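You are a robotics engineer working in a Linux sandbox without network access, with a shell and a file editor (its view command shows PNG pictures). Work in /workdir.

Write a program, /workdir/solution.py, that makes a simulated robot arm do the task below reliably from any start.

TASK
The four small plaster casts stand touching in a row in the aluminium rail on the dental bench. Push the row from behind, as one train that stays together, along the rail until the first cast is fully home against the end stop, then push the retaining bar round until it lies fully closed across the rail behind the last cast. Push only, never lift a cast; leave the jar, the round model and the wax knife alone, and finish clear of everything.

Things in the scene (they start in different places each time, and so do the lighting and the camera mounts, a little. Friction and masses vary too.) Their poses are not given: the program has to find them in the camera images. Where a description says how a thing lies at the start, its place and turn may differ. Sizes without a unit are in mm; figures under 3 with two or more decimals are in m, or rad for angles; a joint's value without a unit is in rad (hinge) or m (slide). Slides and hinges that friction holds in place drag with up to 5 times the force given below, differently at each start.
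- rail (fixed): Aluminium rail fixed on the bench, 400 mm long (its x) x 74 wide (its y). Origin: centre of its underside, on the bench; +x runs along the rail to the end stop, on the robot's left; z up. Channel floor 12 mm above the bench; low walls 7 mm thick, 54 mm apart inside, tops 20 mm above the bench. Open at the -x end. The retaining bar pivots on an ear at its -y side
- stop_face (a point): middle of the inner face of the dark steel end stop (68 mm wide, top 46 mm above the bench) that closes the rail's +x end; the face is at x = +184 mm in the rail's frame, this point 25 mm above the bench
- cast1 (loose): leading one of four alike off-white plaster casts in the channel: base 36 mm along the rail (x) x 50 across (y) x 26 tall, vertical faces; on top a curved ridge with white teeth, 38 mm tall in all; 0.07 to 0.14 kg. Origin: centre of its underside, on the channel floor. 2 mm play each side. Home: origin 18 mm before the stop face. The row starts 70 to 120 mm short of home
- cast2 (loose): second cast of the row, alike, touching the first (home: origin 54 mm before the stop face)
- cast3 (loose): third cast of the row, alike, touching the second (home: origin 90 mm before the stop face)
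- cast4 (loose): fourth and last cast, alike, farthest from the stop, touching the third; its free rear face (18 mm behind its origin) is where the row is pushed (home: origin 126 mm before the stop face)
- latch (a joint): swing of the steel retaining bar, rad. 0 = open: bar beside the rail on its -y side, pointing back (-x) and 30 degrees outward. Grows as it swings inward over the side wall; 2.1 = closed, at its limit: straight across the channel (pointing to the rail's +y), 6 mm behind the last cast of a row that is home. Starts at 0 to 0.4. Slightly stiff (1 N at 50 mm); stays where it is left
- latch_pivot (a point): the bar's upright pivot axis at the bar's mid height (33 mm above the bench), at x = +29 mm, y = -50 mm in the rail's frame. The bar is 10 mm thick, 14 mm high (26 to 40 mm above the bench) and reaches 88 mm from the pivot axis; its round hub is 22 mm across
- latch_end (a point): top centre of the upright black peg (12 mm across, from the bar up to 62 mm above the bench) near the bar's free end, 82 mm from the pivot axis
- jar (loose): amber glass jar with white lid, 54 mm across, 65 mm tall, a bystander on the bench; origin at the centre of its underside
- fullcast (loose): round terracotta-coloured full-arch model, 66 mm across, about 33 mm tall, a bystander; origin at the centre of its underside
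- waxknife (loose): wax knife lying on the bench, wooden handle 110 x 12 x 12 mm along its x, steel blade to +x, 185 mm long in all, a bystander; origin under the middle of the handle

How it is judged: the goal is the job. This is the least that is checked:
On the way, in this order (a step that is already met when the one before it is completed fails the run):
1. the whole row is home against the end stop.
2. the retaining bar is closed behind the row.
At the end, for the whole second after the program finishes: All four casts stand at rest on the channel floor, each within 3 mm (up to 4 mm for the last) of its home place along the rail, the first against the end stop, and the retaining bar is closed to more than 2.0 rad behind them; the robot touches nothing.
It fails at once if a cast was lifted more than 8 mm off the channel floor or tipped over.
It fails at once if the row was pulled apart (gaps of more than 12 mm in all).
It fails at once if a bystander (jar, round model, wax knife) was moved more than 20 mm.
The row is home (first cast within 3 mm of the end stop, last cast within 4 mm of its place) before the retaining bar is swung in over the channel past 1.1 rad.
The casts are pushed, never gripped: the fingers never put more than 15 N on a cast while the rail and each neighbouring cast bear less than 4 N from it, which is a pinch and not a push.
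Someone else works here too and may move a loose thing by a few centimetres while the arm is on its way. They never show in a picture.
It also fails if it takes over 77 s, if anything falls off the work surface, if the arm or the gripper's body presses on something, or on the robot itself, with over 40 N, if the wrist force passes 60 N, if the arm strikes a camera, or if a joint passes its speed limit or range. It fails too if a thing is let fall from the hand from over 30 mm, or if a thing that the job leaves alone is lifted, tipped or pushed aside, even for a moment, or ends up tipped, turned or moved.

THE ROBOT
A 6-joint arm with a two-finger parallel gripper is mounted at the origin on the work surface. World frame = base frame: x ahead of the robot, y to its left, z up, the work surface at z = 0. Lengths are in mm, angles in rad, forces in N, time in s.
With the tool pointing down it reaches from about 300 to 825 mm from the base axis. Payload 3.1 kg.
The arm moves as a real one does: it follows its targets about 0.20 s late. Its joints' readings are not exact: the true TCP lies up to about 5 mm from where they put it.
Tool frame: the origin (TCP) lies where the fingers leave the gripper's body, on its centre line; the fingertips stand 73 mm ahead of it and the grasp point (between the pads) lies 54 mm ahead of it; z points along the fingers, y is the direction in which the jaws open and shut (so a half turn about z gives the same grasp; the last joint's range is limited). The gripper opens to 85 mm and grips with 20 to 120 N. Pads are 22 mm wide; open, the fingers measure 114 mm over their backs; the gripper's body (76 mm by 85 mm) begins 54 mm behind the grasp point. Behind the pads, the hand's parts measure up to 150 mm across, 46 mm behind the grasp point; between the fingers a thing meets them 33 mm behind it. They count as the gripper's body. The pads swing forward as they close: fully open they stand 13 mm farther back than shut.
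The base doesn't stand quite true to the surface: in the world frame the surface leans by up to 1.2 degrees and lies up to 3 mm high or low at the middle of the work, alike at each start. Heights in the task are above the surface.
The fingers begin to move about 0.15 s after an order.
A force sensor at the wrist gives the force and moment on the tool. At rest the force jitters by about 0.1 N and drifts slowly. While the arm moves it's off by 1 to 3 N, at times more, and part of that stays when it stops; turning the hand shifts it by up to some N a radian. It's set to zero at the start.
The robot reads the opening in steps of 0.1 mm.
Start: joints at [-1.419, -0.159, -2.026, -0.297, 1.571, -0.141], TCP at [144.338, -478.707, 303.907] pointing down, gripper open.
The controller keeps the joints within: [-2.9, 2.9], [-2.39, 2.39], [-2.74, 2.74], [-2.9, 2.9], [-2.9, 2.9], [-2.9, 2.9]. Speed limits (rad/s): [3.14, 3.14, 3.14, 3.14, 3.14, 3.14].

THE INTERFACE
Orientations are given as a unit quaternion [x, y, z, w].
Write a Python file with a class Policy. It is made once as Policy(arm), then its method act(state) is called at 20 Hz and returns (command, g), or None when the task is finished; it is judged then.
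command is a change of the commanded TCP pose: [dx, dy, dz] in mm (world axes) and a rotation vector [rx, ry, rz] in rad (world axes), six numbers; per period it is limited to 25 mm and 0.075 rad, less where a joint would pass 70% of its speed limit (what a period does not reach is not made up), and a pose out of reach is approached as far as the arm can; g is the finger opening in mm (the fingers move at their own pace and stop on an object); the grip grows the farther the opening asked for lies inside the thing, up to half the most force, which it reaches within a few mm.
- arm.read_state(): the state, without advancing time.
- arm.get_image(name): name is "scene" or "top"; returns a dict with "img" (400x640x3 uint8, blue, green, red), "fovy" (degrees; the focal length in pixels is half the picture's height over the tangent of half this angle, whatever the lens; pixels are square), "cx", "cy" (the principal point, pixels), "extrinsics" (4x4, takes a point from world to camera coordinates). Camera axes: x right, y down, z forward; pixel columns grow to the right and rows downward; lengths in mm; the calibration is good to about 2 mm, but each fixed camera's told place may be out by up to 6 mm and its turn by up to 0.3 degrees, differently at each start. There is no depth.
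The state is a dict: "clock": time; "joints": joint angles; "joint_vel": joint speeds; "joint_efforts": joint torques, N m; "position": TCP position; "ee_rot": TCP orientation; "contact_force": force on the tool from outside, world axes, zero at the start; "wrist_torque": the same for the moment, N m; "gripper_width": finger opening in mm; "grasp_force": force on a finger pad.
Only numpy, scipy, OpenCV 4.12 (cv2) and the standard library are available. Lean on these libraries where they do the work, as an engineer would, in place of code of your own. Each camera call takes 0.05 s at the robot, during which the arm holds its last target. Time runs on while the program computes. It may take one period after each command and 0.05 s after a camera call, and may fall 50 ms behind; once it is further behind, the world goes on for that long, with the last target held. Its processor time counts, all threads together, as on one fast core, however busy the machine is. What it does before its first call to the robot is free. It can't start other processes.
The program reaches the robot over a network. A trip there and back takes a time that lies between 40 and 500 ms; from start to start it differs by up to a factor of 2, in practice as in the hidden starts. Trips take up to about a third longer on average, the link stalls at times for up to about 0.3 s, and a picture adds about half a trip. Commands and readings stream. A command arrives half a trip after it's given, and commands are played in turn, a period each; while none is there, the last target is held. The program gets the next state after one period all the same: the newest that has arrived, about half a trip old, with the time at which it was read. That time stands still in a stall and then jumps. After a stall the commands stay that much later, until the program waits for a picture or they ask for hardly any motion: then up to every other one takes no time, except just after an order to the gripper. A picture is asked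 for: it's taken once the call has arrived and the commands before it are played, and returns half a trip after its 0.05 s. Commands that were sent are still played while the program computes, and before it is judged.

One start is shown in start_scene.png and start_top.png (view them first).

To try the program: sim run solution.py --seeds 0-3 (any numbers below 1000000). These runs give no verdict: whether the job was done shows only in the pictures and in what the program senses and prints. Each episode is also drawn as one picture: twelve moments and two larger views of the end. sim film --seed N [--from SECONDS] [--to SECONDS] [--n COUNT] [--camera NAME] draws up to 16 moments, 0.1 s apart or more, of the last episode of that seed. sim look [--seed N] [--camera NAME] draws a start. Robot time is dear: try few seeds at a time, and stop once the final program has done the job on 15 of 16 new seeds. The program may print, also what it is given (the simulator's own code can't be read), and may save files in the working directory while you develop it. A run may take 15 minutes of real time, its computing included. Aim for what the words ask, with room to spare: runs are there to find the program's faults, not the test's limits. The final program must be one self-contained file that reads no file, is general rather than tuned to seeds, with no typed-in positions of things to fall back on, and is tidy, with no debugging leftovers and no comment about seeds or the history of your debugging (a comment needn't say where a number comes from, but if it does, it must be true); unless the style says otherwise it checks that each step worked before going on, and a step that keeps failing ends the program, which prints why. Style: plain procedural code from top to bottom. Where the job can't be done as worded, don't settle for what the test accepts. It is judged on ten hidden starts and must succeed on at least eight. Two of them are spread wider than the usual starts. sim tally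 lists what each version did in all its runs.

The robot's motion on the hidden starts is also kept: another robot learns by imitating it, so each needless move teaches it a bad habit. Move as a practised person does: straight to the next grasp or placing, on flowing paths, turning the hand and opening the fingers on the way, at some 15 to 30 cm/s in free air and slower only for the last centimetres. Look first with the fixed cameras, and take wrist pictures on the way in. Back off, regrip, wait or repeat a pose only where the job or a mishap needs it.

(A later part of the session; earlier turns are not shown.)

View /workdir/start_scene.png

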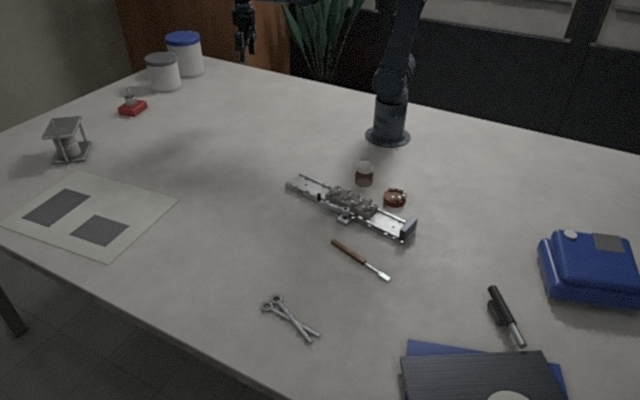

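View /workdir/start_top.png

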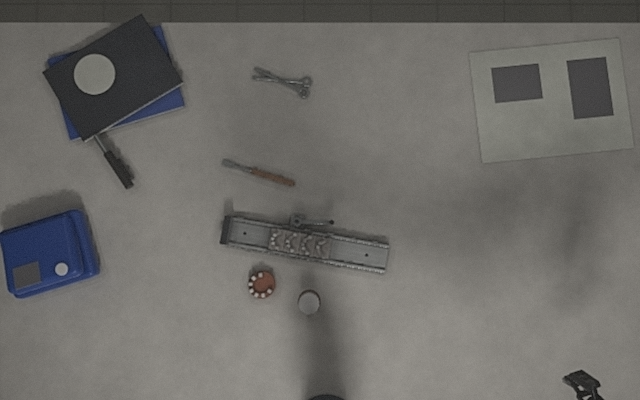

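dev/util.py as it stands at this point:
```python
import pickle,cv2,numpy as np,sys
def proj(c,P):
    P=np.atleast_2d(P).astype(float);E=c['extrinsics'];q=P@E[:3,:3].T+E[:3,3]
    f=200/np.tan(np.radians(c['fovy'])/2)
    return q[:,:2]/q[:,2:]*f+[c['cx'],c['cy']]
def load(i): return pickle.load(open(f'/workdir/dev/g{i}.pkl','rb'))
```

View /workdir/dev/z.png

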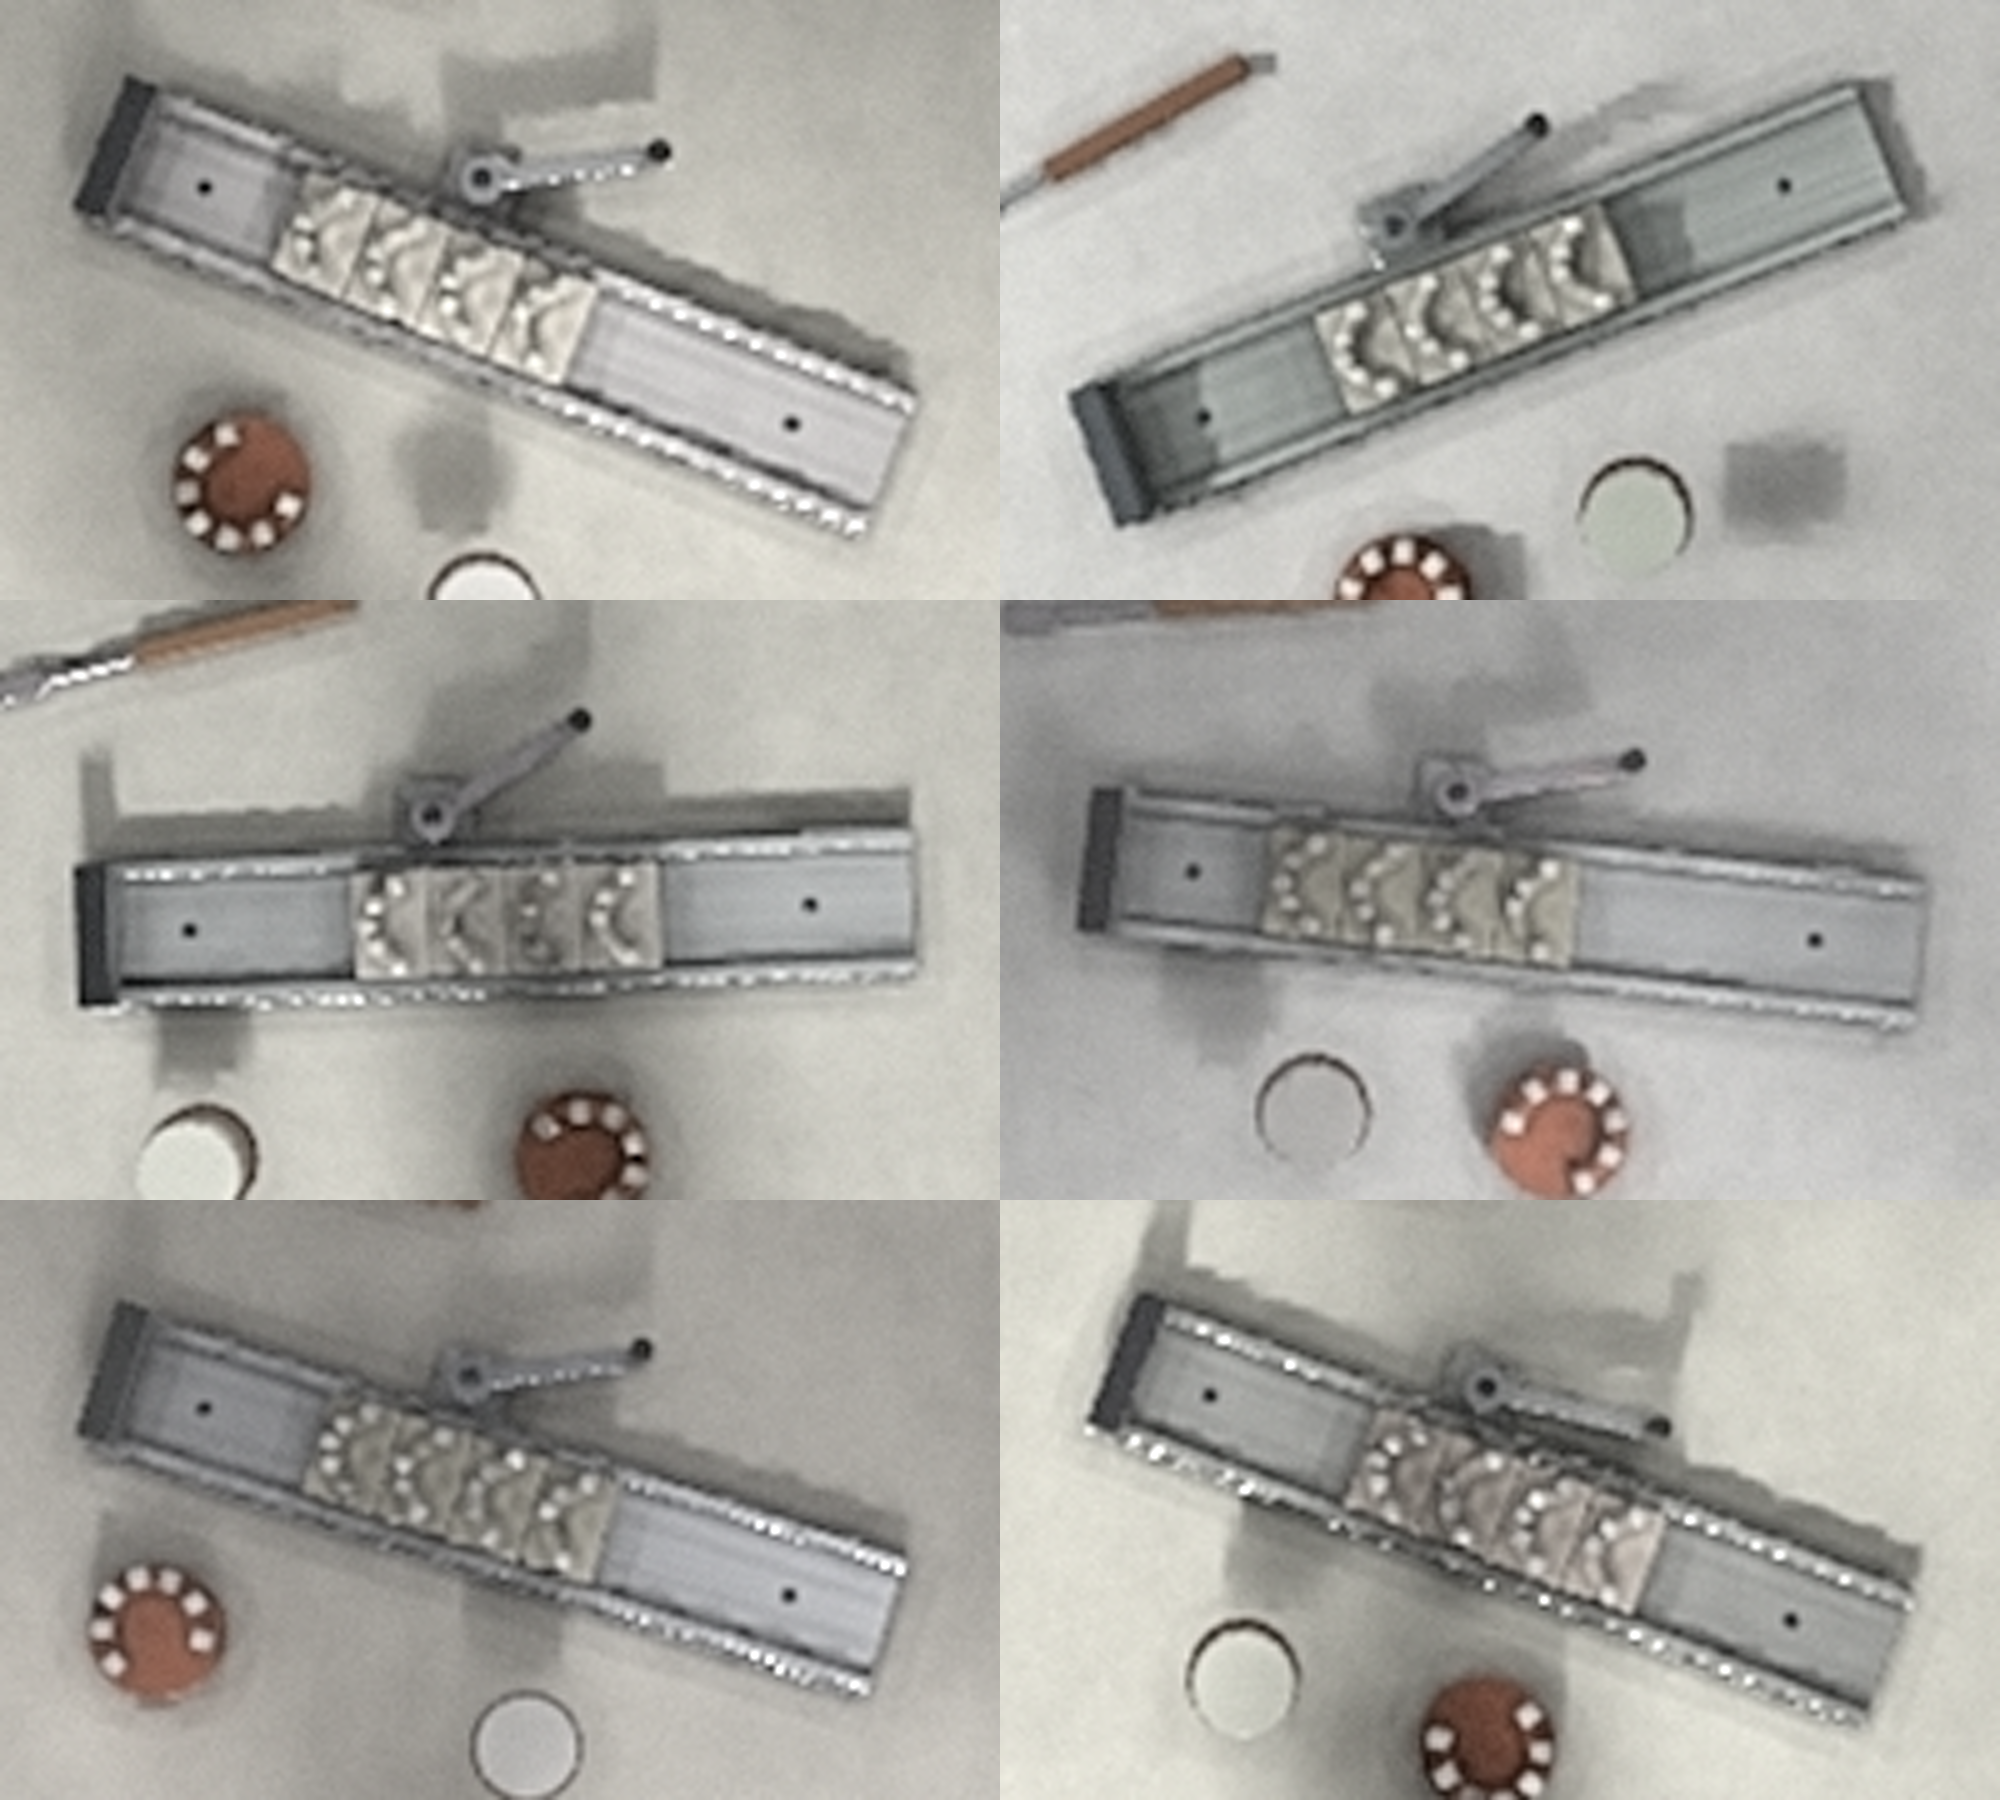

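```bash
cd /workdir; cat > dev/p1.py <<'E'
from util import *
from scipy import ndimage, optimize
import time
def back(c,uv,z):
    E=c['extrinsics'];f=200/np.tan(np.radians(c['fovy'])/2);R=E[:3,:3];o=-R.T@E[:3,3]
    uv=np.atleast_2d(uv);d=np.c_[(uv-[c['cx'],c['cy']])/f,np.ones(len(uv))]@R
    return o+d*((z-o[2])/d[:,2])[:,None]
def spots(c):
    g=np.log(cv2.GaussianBlur(cv2.cvtColor(c['img'],cv2.COLOR_BGR2GRAY).astype(np.float32),(0,0),0.7)+5)
    # spot = darker than its surround in every direction
    cl=[cv2.morphologyEx(g,cv2.MORPH_CLOSE,k) for k in (np.ones((1,9),np.uint8),np.ones((9,1),np.uint8),np.eye(7,dtype=np.uint8),np.eye(7,dtype=np.uint8)[::-1].copy())]
    r=np.min(cl,0)-g
    v,u=np.nonzero((r==cv2.dilate(r,np.ones((5,5))))&(r>0.2))
    out=[]
    for a,b in zip(u,v):
        if 3<a<636 and 3<b<396:
            w=np.clip(r[b-2:b+3,a-2:a+3]-0.4*r[b,a],0,None);m=ndimage.center_of_mass(w)
            out.append((a-2+m[1],b-2+m[0],r[b,a]))
    return np.array(out)
T=[]
for i in range(12):
    c=load(i)['top0'];s=spots(c);P=back(c,s[:,:2],12)
    k=(P[:,0]>300)&(P[:,0]<750)&(abs(P[:,1])<330);s=s[k];P=P[k]
    best=None
    for a in range(len(s)):
      for b in range(len(s)):
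        d=P[a]-P[b];L=np.linalg.norm(d)
        if abs(L-300)<12 and d[1]>0 and (best is None or s[a,2]+s[b,2]>best[0]): best=(s[a,2]+s[b,2],a,b,L)
    _,a,b,L=best;o=(P[a]+P[b])/2;ex=(P[a]-P[b])/L;ey=np.cross([0,0,1],ex)
    print(i,len(s),o.round(1),round(np.degrees(np.arctan2(ex[1],ex[0])),1),round(L,1),s[[a,b],2].round(2),end=' ')
    for z in(42,62):
        Q=back(c,s[:,:2],z)-o;Q=np.c_[Q@ex,Q@ey];r=np.linalg.norm(Q-[29,-50],axis=1)
        j=np.argmin(r) if z==42 else np.argmax(s[:,2]*(abs(r-82)<8))
        print(Q[j].round(1),r[j].round(1),s[j,2].round(2),end=' ')
    print(np.sort(s[:,2])[::-1][4:7].round(2))
    X,Y=np.meshgrid(np.arange(-220,220,.7),np.arange(60,-110,-.7))
    W=o*[1,1,0]+X.reshape(-1,1)*ex+Y.reshape(-1,1)*ey+[0,0,38]
    uv=proj(c,W).reshape(*X.shape,2).astype(np.float32)
    T.append(cv2.remap(c['img'],uv,None,cv2.INTER_CUBIC))
cv2.imwrite('/workdir/dev/z.png',np.clip(1.5*np.vstack([np.hstack(T[r*3:r*3+3]) for r in range(4)]),0,255))
E
python3 dev/p1.py
```

View /workdir/dev/z.png

```text
0 92 [511.5 -17.9  12. ] 67.6 300.1 [0.88 0.94] [ 28.5 -51.2] 1.3 0.83 [-42.6 -90.4] 82.2 1.11 [0.71 0.6  0.57]
1 72 [421.9 115.2  12. ] 110.5 301.0 [0.56 0.65] [ 27.9 -49.5] 1.2 0.47 [-52.7 -67.4] 83.5 1.05 [0.57 0.56 0.54]
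2 83 [494.2  48.3  12. ] 70.5 298.6 [0.77 0.85] [ 28.7 -50.5] 0.6 0.63 [-50.6 -69.1] 81.8 0.98 [0.77 0.69 0.63]
3 83 [503.3  63.4  12. ] 71.2 301.2 [0.74 0.73] [ 28.  -50.8] 1.3 0.77 [-47.9 -81.3] 83.1 1.16 [0.74 0.73 0.61]
4 45 [601.3  37.3  12. ] 79.9 298.9 [0.86 0.85] [ 28.2 -51. ] 1.2 0.66 [-50.2 -73.8] 82.7 0.96 [0.63 0.62 0.57]
5 33 [430.6  33.4  12. ] 93.7 300.6 [0.8  0.69] [ 28.7 -50.6] 0.7 0.65 [-42.5 -91.2] 82.5 0.9 [0.65 0.6  0.42]
6 26 [498.9 -72.5  12. ] 84.4 299.6 [0.65 0.64] [ 28.7 -50.1] 0.3 0.55 [-49.8 -72. ] 81.8 0.73 [0.43 0.34 0.33]
7 58 [500.9 -60.7  12. ] 102.5 299.2 [0.7  0.87] [ 27.9 -50.1] 1.1 0.91 [-45.9 -82.6] 81.7 0.88 [0.54 0.49 0.44]
8 40 [398.1 180.6  12. ] 107.9 297.9 [0.28 0.96] [ 23.2 -42.8] 9.2 0.2 [-56.9 -71.7] 88.6 1.1 [0.5  0.44 0.42]
9 65 [456.3   5.7  12. ] 77.5 299.1 [0.76 0.86] [ 28.7 -50.5] 0.6 0.71 [-45.2 -85.3] 82.2 1.28 [0.71 0.63 0.58]
10 46 [612.1  95.6  12. ] 117.1 293.8 [0.58 0.93] [ 56. -61.] 29.2 0.66 [-8.4 22.8] 81.9 0.26 [0.5  0.48 0.46]
11 96 [ 426.8 -112.9   12. ] 68.4 299.4 [0.71 0.81] [ 28.  -50.4] 1.1 0.83 [-51.7 -60.8] 81.5 0.65 [0.65 0.57 0.51]
[ WARN:0@2.845] global loadsave.cpp:1063 imwrite_ Unsupported depth image for selected encoder is fallbacked to CV_8U.
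```

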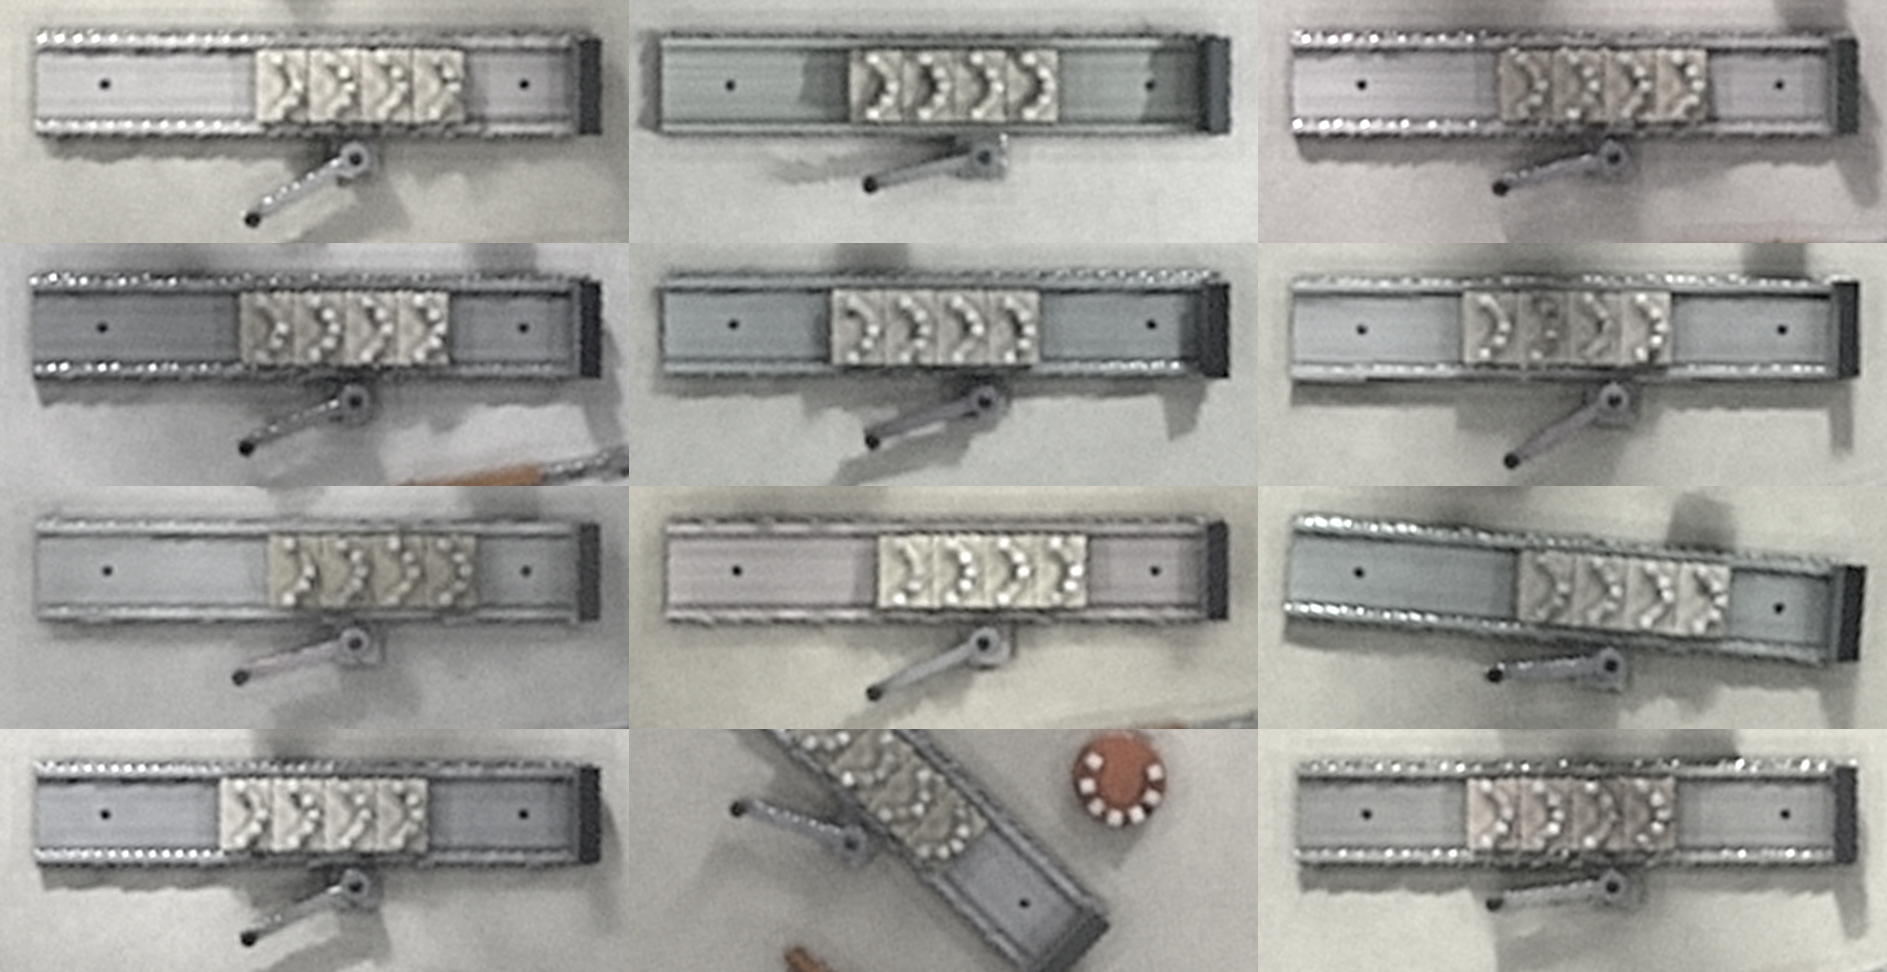

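```bash
cd /workdir; cat > dev/vis.py <<'E'
import cv2
import numpy as np
from scipy import ndimage, optimize

FLOOR_Z = 12.0
STOP_X = 184.0
ROW_LENGTH = 144.0
CAST_TOP_Z = 38.0
PIVOT = np.array([29.0, -50.0])
PEG_RADIUS, PEG_TOP_Z = 82.0, 62.0
BAR_OPEN_HEADING = np.radians(210.0)
MARKS = np.array([[150.0, 0.0, FLOOR_Z], [-150.0, 0.0, FLOOR_Z], [*PIVOT, 42.0]])


def focal(shot):
    return shot["img"].shape[0] / 2 / np.tan(np.radians(shot["fovy"]) / 2)


def project(shot, points):
    ext = np.asarray(shot["extrinsics"])
    cam = points @ ext[:3, :3].T + ext[:3, 3]
    return cam[..., :2] / cam[..., 2:] * focal(shot) + [shot["cx"], shot["cy"]]


def surface_z(x, y):
    return 0*x


def unproject(shot, pixels, height):
    pose = np.linalg.inv(shot["extrinsics"])
    rays = np.c_[(pixels - [shot["cx"], shot["cy"]]) / focal(shot), np.ones(len(pixels))] @ pose[:3, :3].T
    return pose[:3, 3] + rays * ((height - pose[2, 3]) / rays[:, 2:])


def to_world(rail, points):
    points = np.asarray(points, float)
    c, s = np.cos(rail[2]), np.sin(rail[2])
    x = rail[0] + c * points[..., 0] - s * points[..., 1]
    y = rail[1] + s * points[..., 0] + c * points[..., 1]
    return np.stack([x, y, points[..., 2] + surface_z(x, y)], -1)


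def sample(image, shot, rail, points):
    pixels = project(shot, to_world(rail, points))
    return ndimage.map_coordinates(image, [pixels[..., 1], pixels[..., 0]], order=1, mode="nearest")


def grid(xs, ys, z):
    x, y = np.meshgrid(xs, ys)
    return np.stack([x, y, np.full_like(x, z, float)], -1)


def around_pivot(angle, radius, z):
    heading = BAR_OPEN_HEADING - np.asarray(angle)
    return np.stack(np.broadcast_arrays(PIVOT[0] + radius * np.cos(heading), PIVOT[1] + radius * np.sin(heading), z), -1)


def log_grey(shot):
    grey = cv2.cvtColor(shot["img"], cv2.COLOR_BGR2GRAY).astype(np.float32)
    return np.log(cv2.GaussianBlur(grey, (0, 0), 0.7) + 5)


def dark_spots(grey):
    diagonal = np.eye(7, dtype=np.uint8)
    lines = (np.ones((1, 9), np.uint8), np.ones((9, 1), np.uint8), diagonal, diagonal[::-1].copy())
    return np.min([cv2.morphologyEx(grey, cv2.MORPH_CLOSE, k) for k in lines], 0) - grey


def find_rail(shot):
    grey = log_grey(shot)
    spots = dark_spots(grey)
    peaks = np.argwhere((spots == cv2.dilate(spots, np.ones((5, 5)))) & (spots > 0.2))
    near_spot = np.minimum(cv2.dilate(spots, np.ones((3, 3))), 0.6)
    stop = grid([189, 192, 195], np.arange(-26, 27, 6.5), 46)
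    floor = grid(np.arange(-185, -120, 10), [-14, 14], FLOOR_Z)
    places = [unproject(shot, peaks[:, ::-1], z)[:, :2] for z in MARKS[:, 2]]
    best_score, best = 0, None
    for i, j in ((0, 1), (0, 2), (1, 2)):
        model = MARKS[i, :2] - MARKS[j, :2]
        spans = places[i][:, None] - places[j][None]
        for a, b in np.argwhere(abs(np.linalg.norm(spans, axis=2) - np.linalg.norm(model)) < 5):
            yaw = np.arctan2(spans[a, b, 1], spans[a, b, 0]) - np.arctan2(model[1], model[0])
            if np.sin(yaw) < 0:
                continue
            rail = np.r_[places[i][a] - to_world((0, 0, yaw), MARKS[i])[:2], yaw]
            score = sample(near_spot, shot, rail, MARKS).sum()
            if score + 0.6 < best_score: continue
            contrast = np.median(sample(grey, shot, rail, floor)) - np.percentile(sample(grey, shot, rail, stop), 80)
            score += np.clip(contrast, 0, 0.6)
            if score > best_score:
                best_score, best = score, rail
    smooth = cv2.GaussianBlur(spots, (0, 0), 0.8)
    scale = np.array([1, 1, 1 / 150])
    fit = optimize.minimize(lambda d: -sample(smooth, shot, best + d * scale, MARKS).sum(), np.zeros(3), method="Nelder-Mead",
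                            options={"initial_simplex": np.vstack([np.zeros(3), 1.5 * np.eye(3)]), "xatol": 0.1, "fatol":1e-3})
    return best + fit.x * scale, best_score


def find_bar(shot, rail):
    grey = log_grey(shot)
    angles = np.arange(-0.15, 2.25, 0.01)
    spots = cv2.GaussianBlur(dark_spots(grey), (0, 0), 0.8)
    score = sample(spots, shot, rail, around_pivot(angles, PEG_RADIUS, PEG_TOP_Z))
    dark = sample(grey, shot, rail, around_pivot(angles, PEG_RADIUS, PEG_TOP_Z))
    return angles, score, np.median(dark)-dark


def row_profile(shot, rail):
    img = np.log(shot["img"].astype(np.float32) + 5)
    xs = np.arange(-200., 200)
    strip = grid(xs, np.arange(-20, 21, 2), CAST_TOP_Z)
    b,g,r=[sample(img[...,k], shot, rail, strip).mean(0) for k in range(3)]
    return xs,(r+g)/2-b,(r+g+b)/3
E
cat > dev/p2.py <<'E'
from util import load
from vis import *
import time
import matplotlib; matplotlib.use('Agg'); import matplotlib.pyplot as plt
f,ax=plt.subplots(12,3,figsize=(18,18))
for i in range(12):
  for k in '01':
    c=load(i)['top'+k];t=time.time();r,s=find_rail(c);t=time.time()-t
    a,sc,dk=find_bar(c,r);print(i,r[:2].round(1),np.degrees(r[2]).round(1),round(s,2),round(t,2),a[sc.argmax()].round(2),a[dk.argmax()].round(2))
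    xs,ch,br=row_profile(c,r);ax[i,0].plot(xs,ch);ax[i,1].plot(xs,br);ax[i,2].plot(a,sc);ax[i,2].plot(a,dk)
plt.tight_layout();plt.savefig('/workdir/dev/z.png',dpi=90)
E
python3 dev/p2.py
```

```text
Traceback (most recent call last):
  File "/workdir/dev/p2.py", line 4, in <module>
    import matplotlib; matplotlib.use('Agg'); import matplotlib.pyplot as plt
    ^^^^^^^^^^^^^^^^^
ModuleNotFoundError: No module named 'matplotlib'
```

```bash
cd /workdir; cat >> dev/util.py <<'E'
def plot(curves,w=600,h=150,title=''):
    im=np.full((h,w,3),255,np.uint8)
    X=np.concatenate([c[0] for c in curves]);Y=np.concatenate([c[1] for c in curves])
    x0,x1,y0,y1=X.min(),X.max(),Y.min(),Y.max()+1e-9
    for (x,y),col in zip(curves,[(200,0,0),(0,0,200),(0,150,0),(0,0,0),(200,0,200)]):
        p=np.c_[(x-x0)/(x1-x0)*(w-1),h-3-(y-y0)/(y1-y0)*(h-6)]
        cv2.polylines(im,[p.round().astype(np.int32)],False,col,1,cv2.LINE_AA)
    cv2.putText(im,f'{title} x {x0:.1f}..{x1:.1f} y {y0:.2f}..{y1:.2f}',(3,12),0,.4,(0,0,0));cv2.rectangle(im,(0,0),(w-1,h-1),(150,150,150))
    return im
E
cat > dev/p2.py <<'E'
from util import load,plot
from vis import *
import time
T=[]
for i in range(12):
  for k in '01':
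    c=load(i)['top'+k];t=time.time();r,s=find_rail(c);t=time.time()-t
    a,sc,dk=find_bar(c,r);print(i,r[:2].round(1),np.degrees(r[2]).round(1),round(s,2),round(t,2),a[sc.argmax()].round(2),a[dk.argmax()].round(2))
  xs,ch,br=row_profile(c,r);T.append(np.hstack([plot([(xs,ch)]),plot([(xs,br)]),plot([(a,sc),(a,dk)])]))
cv2.imwrite('/workdir/dev/z.png',np.vstack(T))
E
python3 dev/p2.py
```

View /workdir/dev/z.png

```text
0 [512.1 -18.1] 67.7 2.4 0.17 0.02 0.02
0 [512.  -18.1] 67.7 2.4 0.15 0.02 0.02
1 [421.6 115.4] -249.6 2.11 0.09 0.31 0.31
1 [421.6 115.4] 110.4 2.1 0.08 0.31 0.3
2 [493.9  47.7] 70.3 2.4 0.12 0.29 0.28
2 [493.9  47.7] 70.3 2.4 0.1 0.28 0.28
3 [503.3  63. ] 71.5 2.4 0.11 0.15 0.15
3 [503.4  62.9] 71.5 2.4 0.11 0.15 0.15
4 [601.9  37.4] 79.8 2.4 0.1 0.24 0.22
4 [601.9  37.3] 79.8 2.4 0.1 0.24 0.24
5 [430.7  33. ] 94.1 2.4 0.06 0.01 0.01
5 [430.6  33. ] 94.1 2.4 0.08 0.01 0.01
6 [498.5 -72.6] 84.4 2.35 0.04 0.24 0.26
6 [498.5 -72.6] 84.4 2.34 0.04 0.24 0.26
7 [500.  -61.3] 102.5 2.4 0.08 0.09 0.09
7 [500.3 -61.4] 102.6 2.4 0.08 0.09 0.09
8 [410.2 185.5] 103.2 2.4 0.07 0.37 0.37
8 [410.3 185.6] 103.2 2.4 0.08 0.37 0.37
9 [456.2   5.7] 77.9 2.4 0.09 0.08 0.09
9 [456.3   5.7] 78.0 2.4 0.1 0.09 0.09
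10 [602.4  34.6] 73.3 2.26 0.06 0.08 0.08
10 [602.4  34.7] 73.4 2.24 0.05 0.08 0.09
11 [ 426.5 -113.5] 68.2 2.4 0.13 0.39 0.39
11 [ 426.5 -113.5] 68.2 2.4 0.12 0.39 0.39
```

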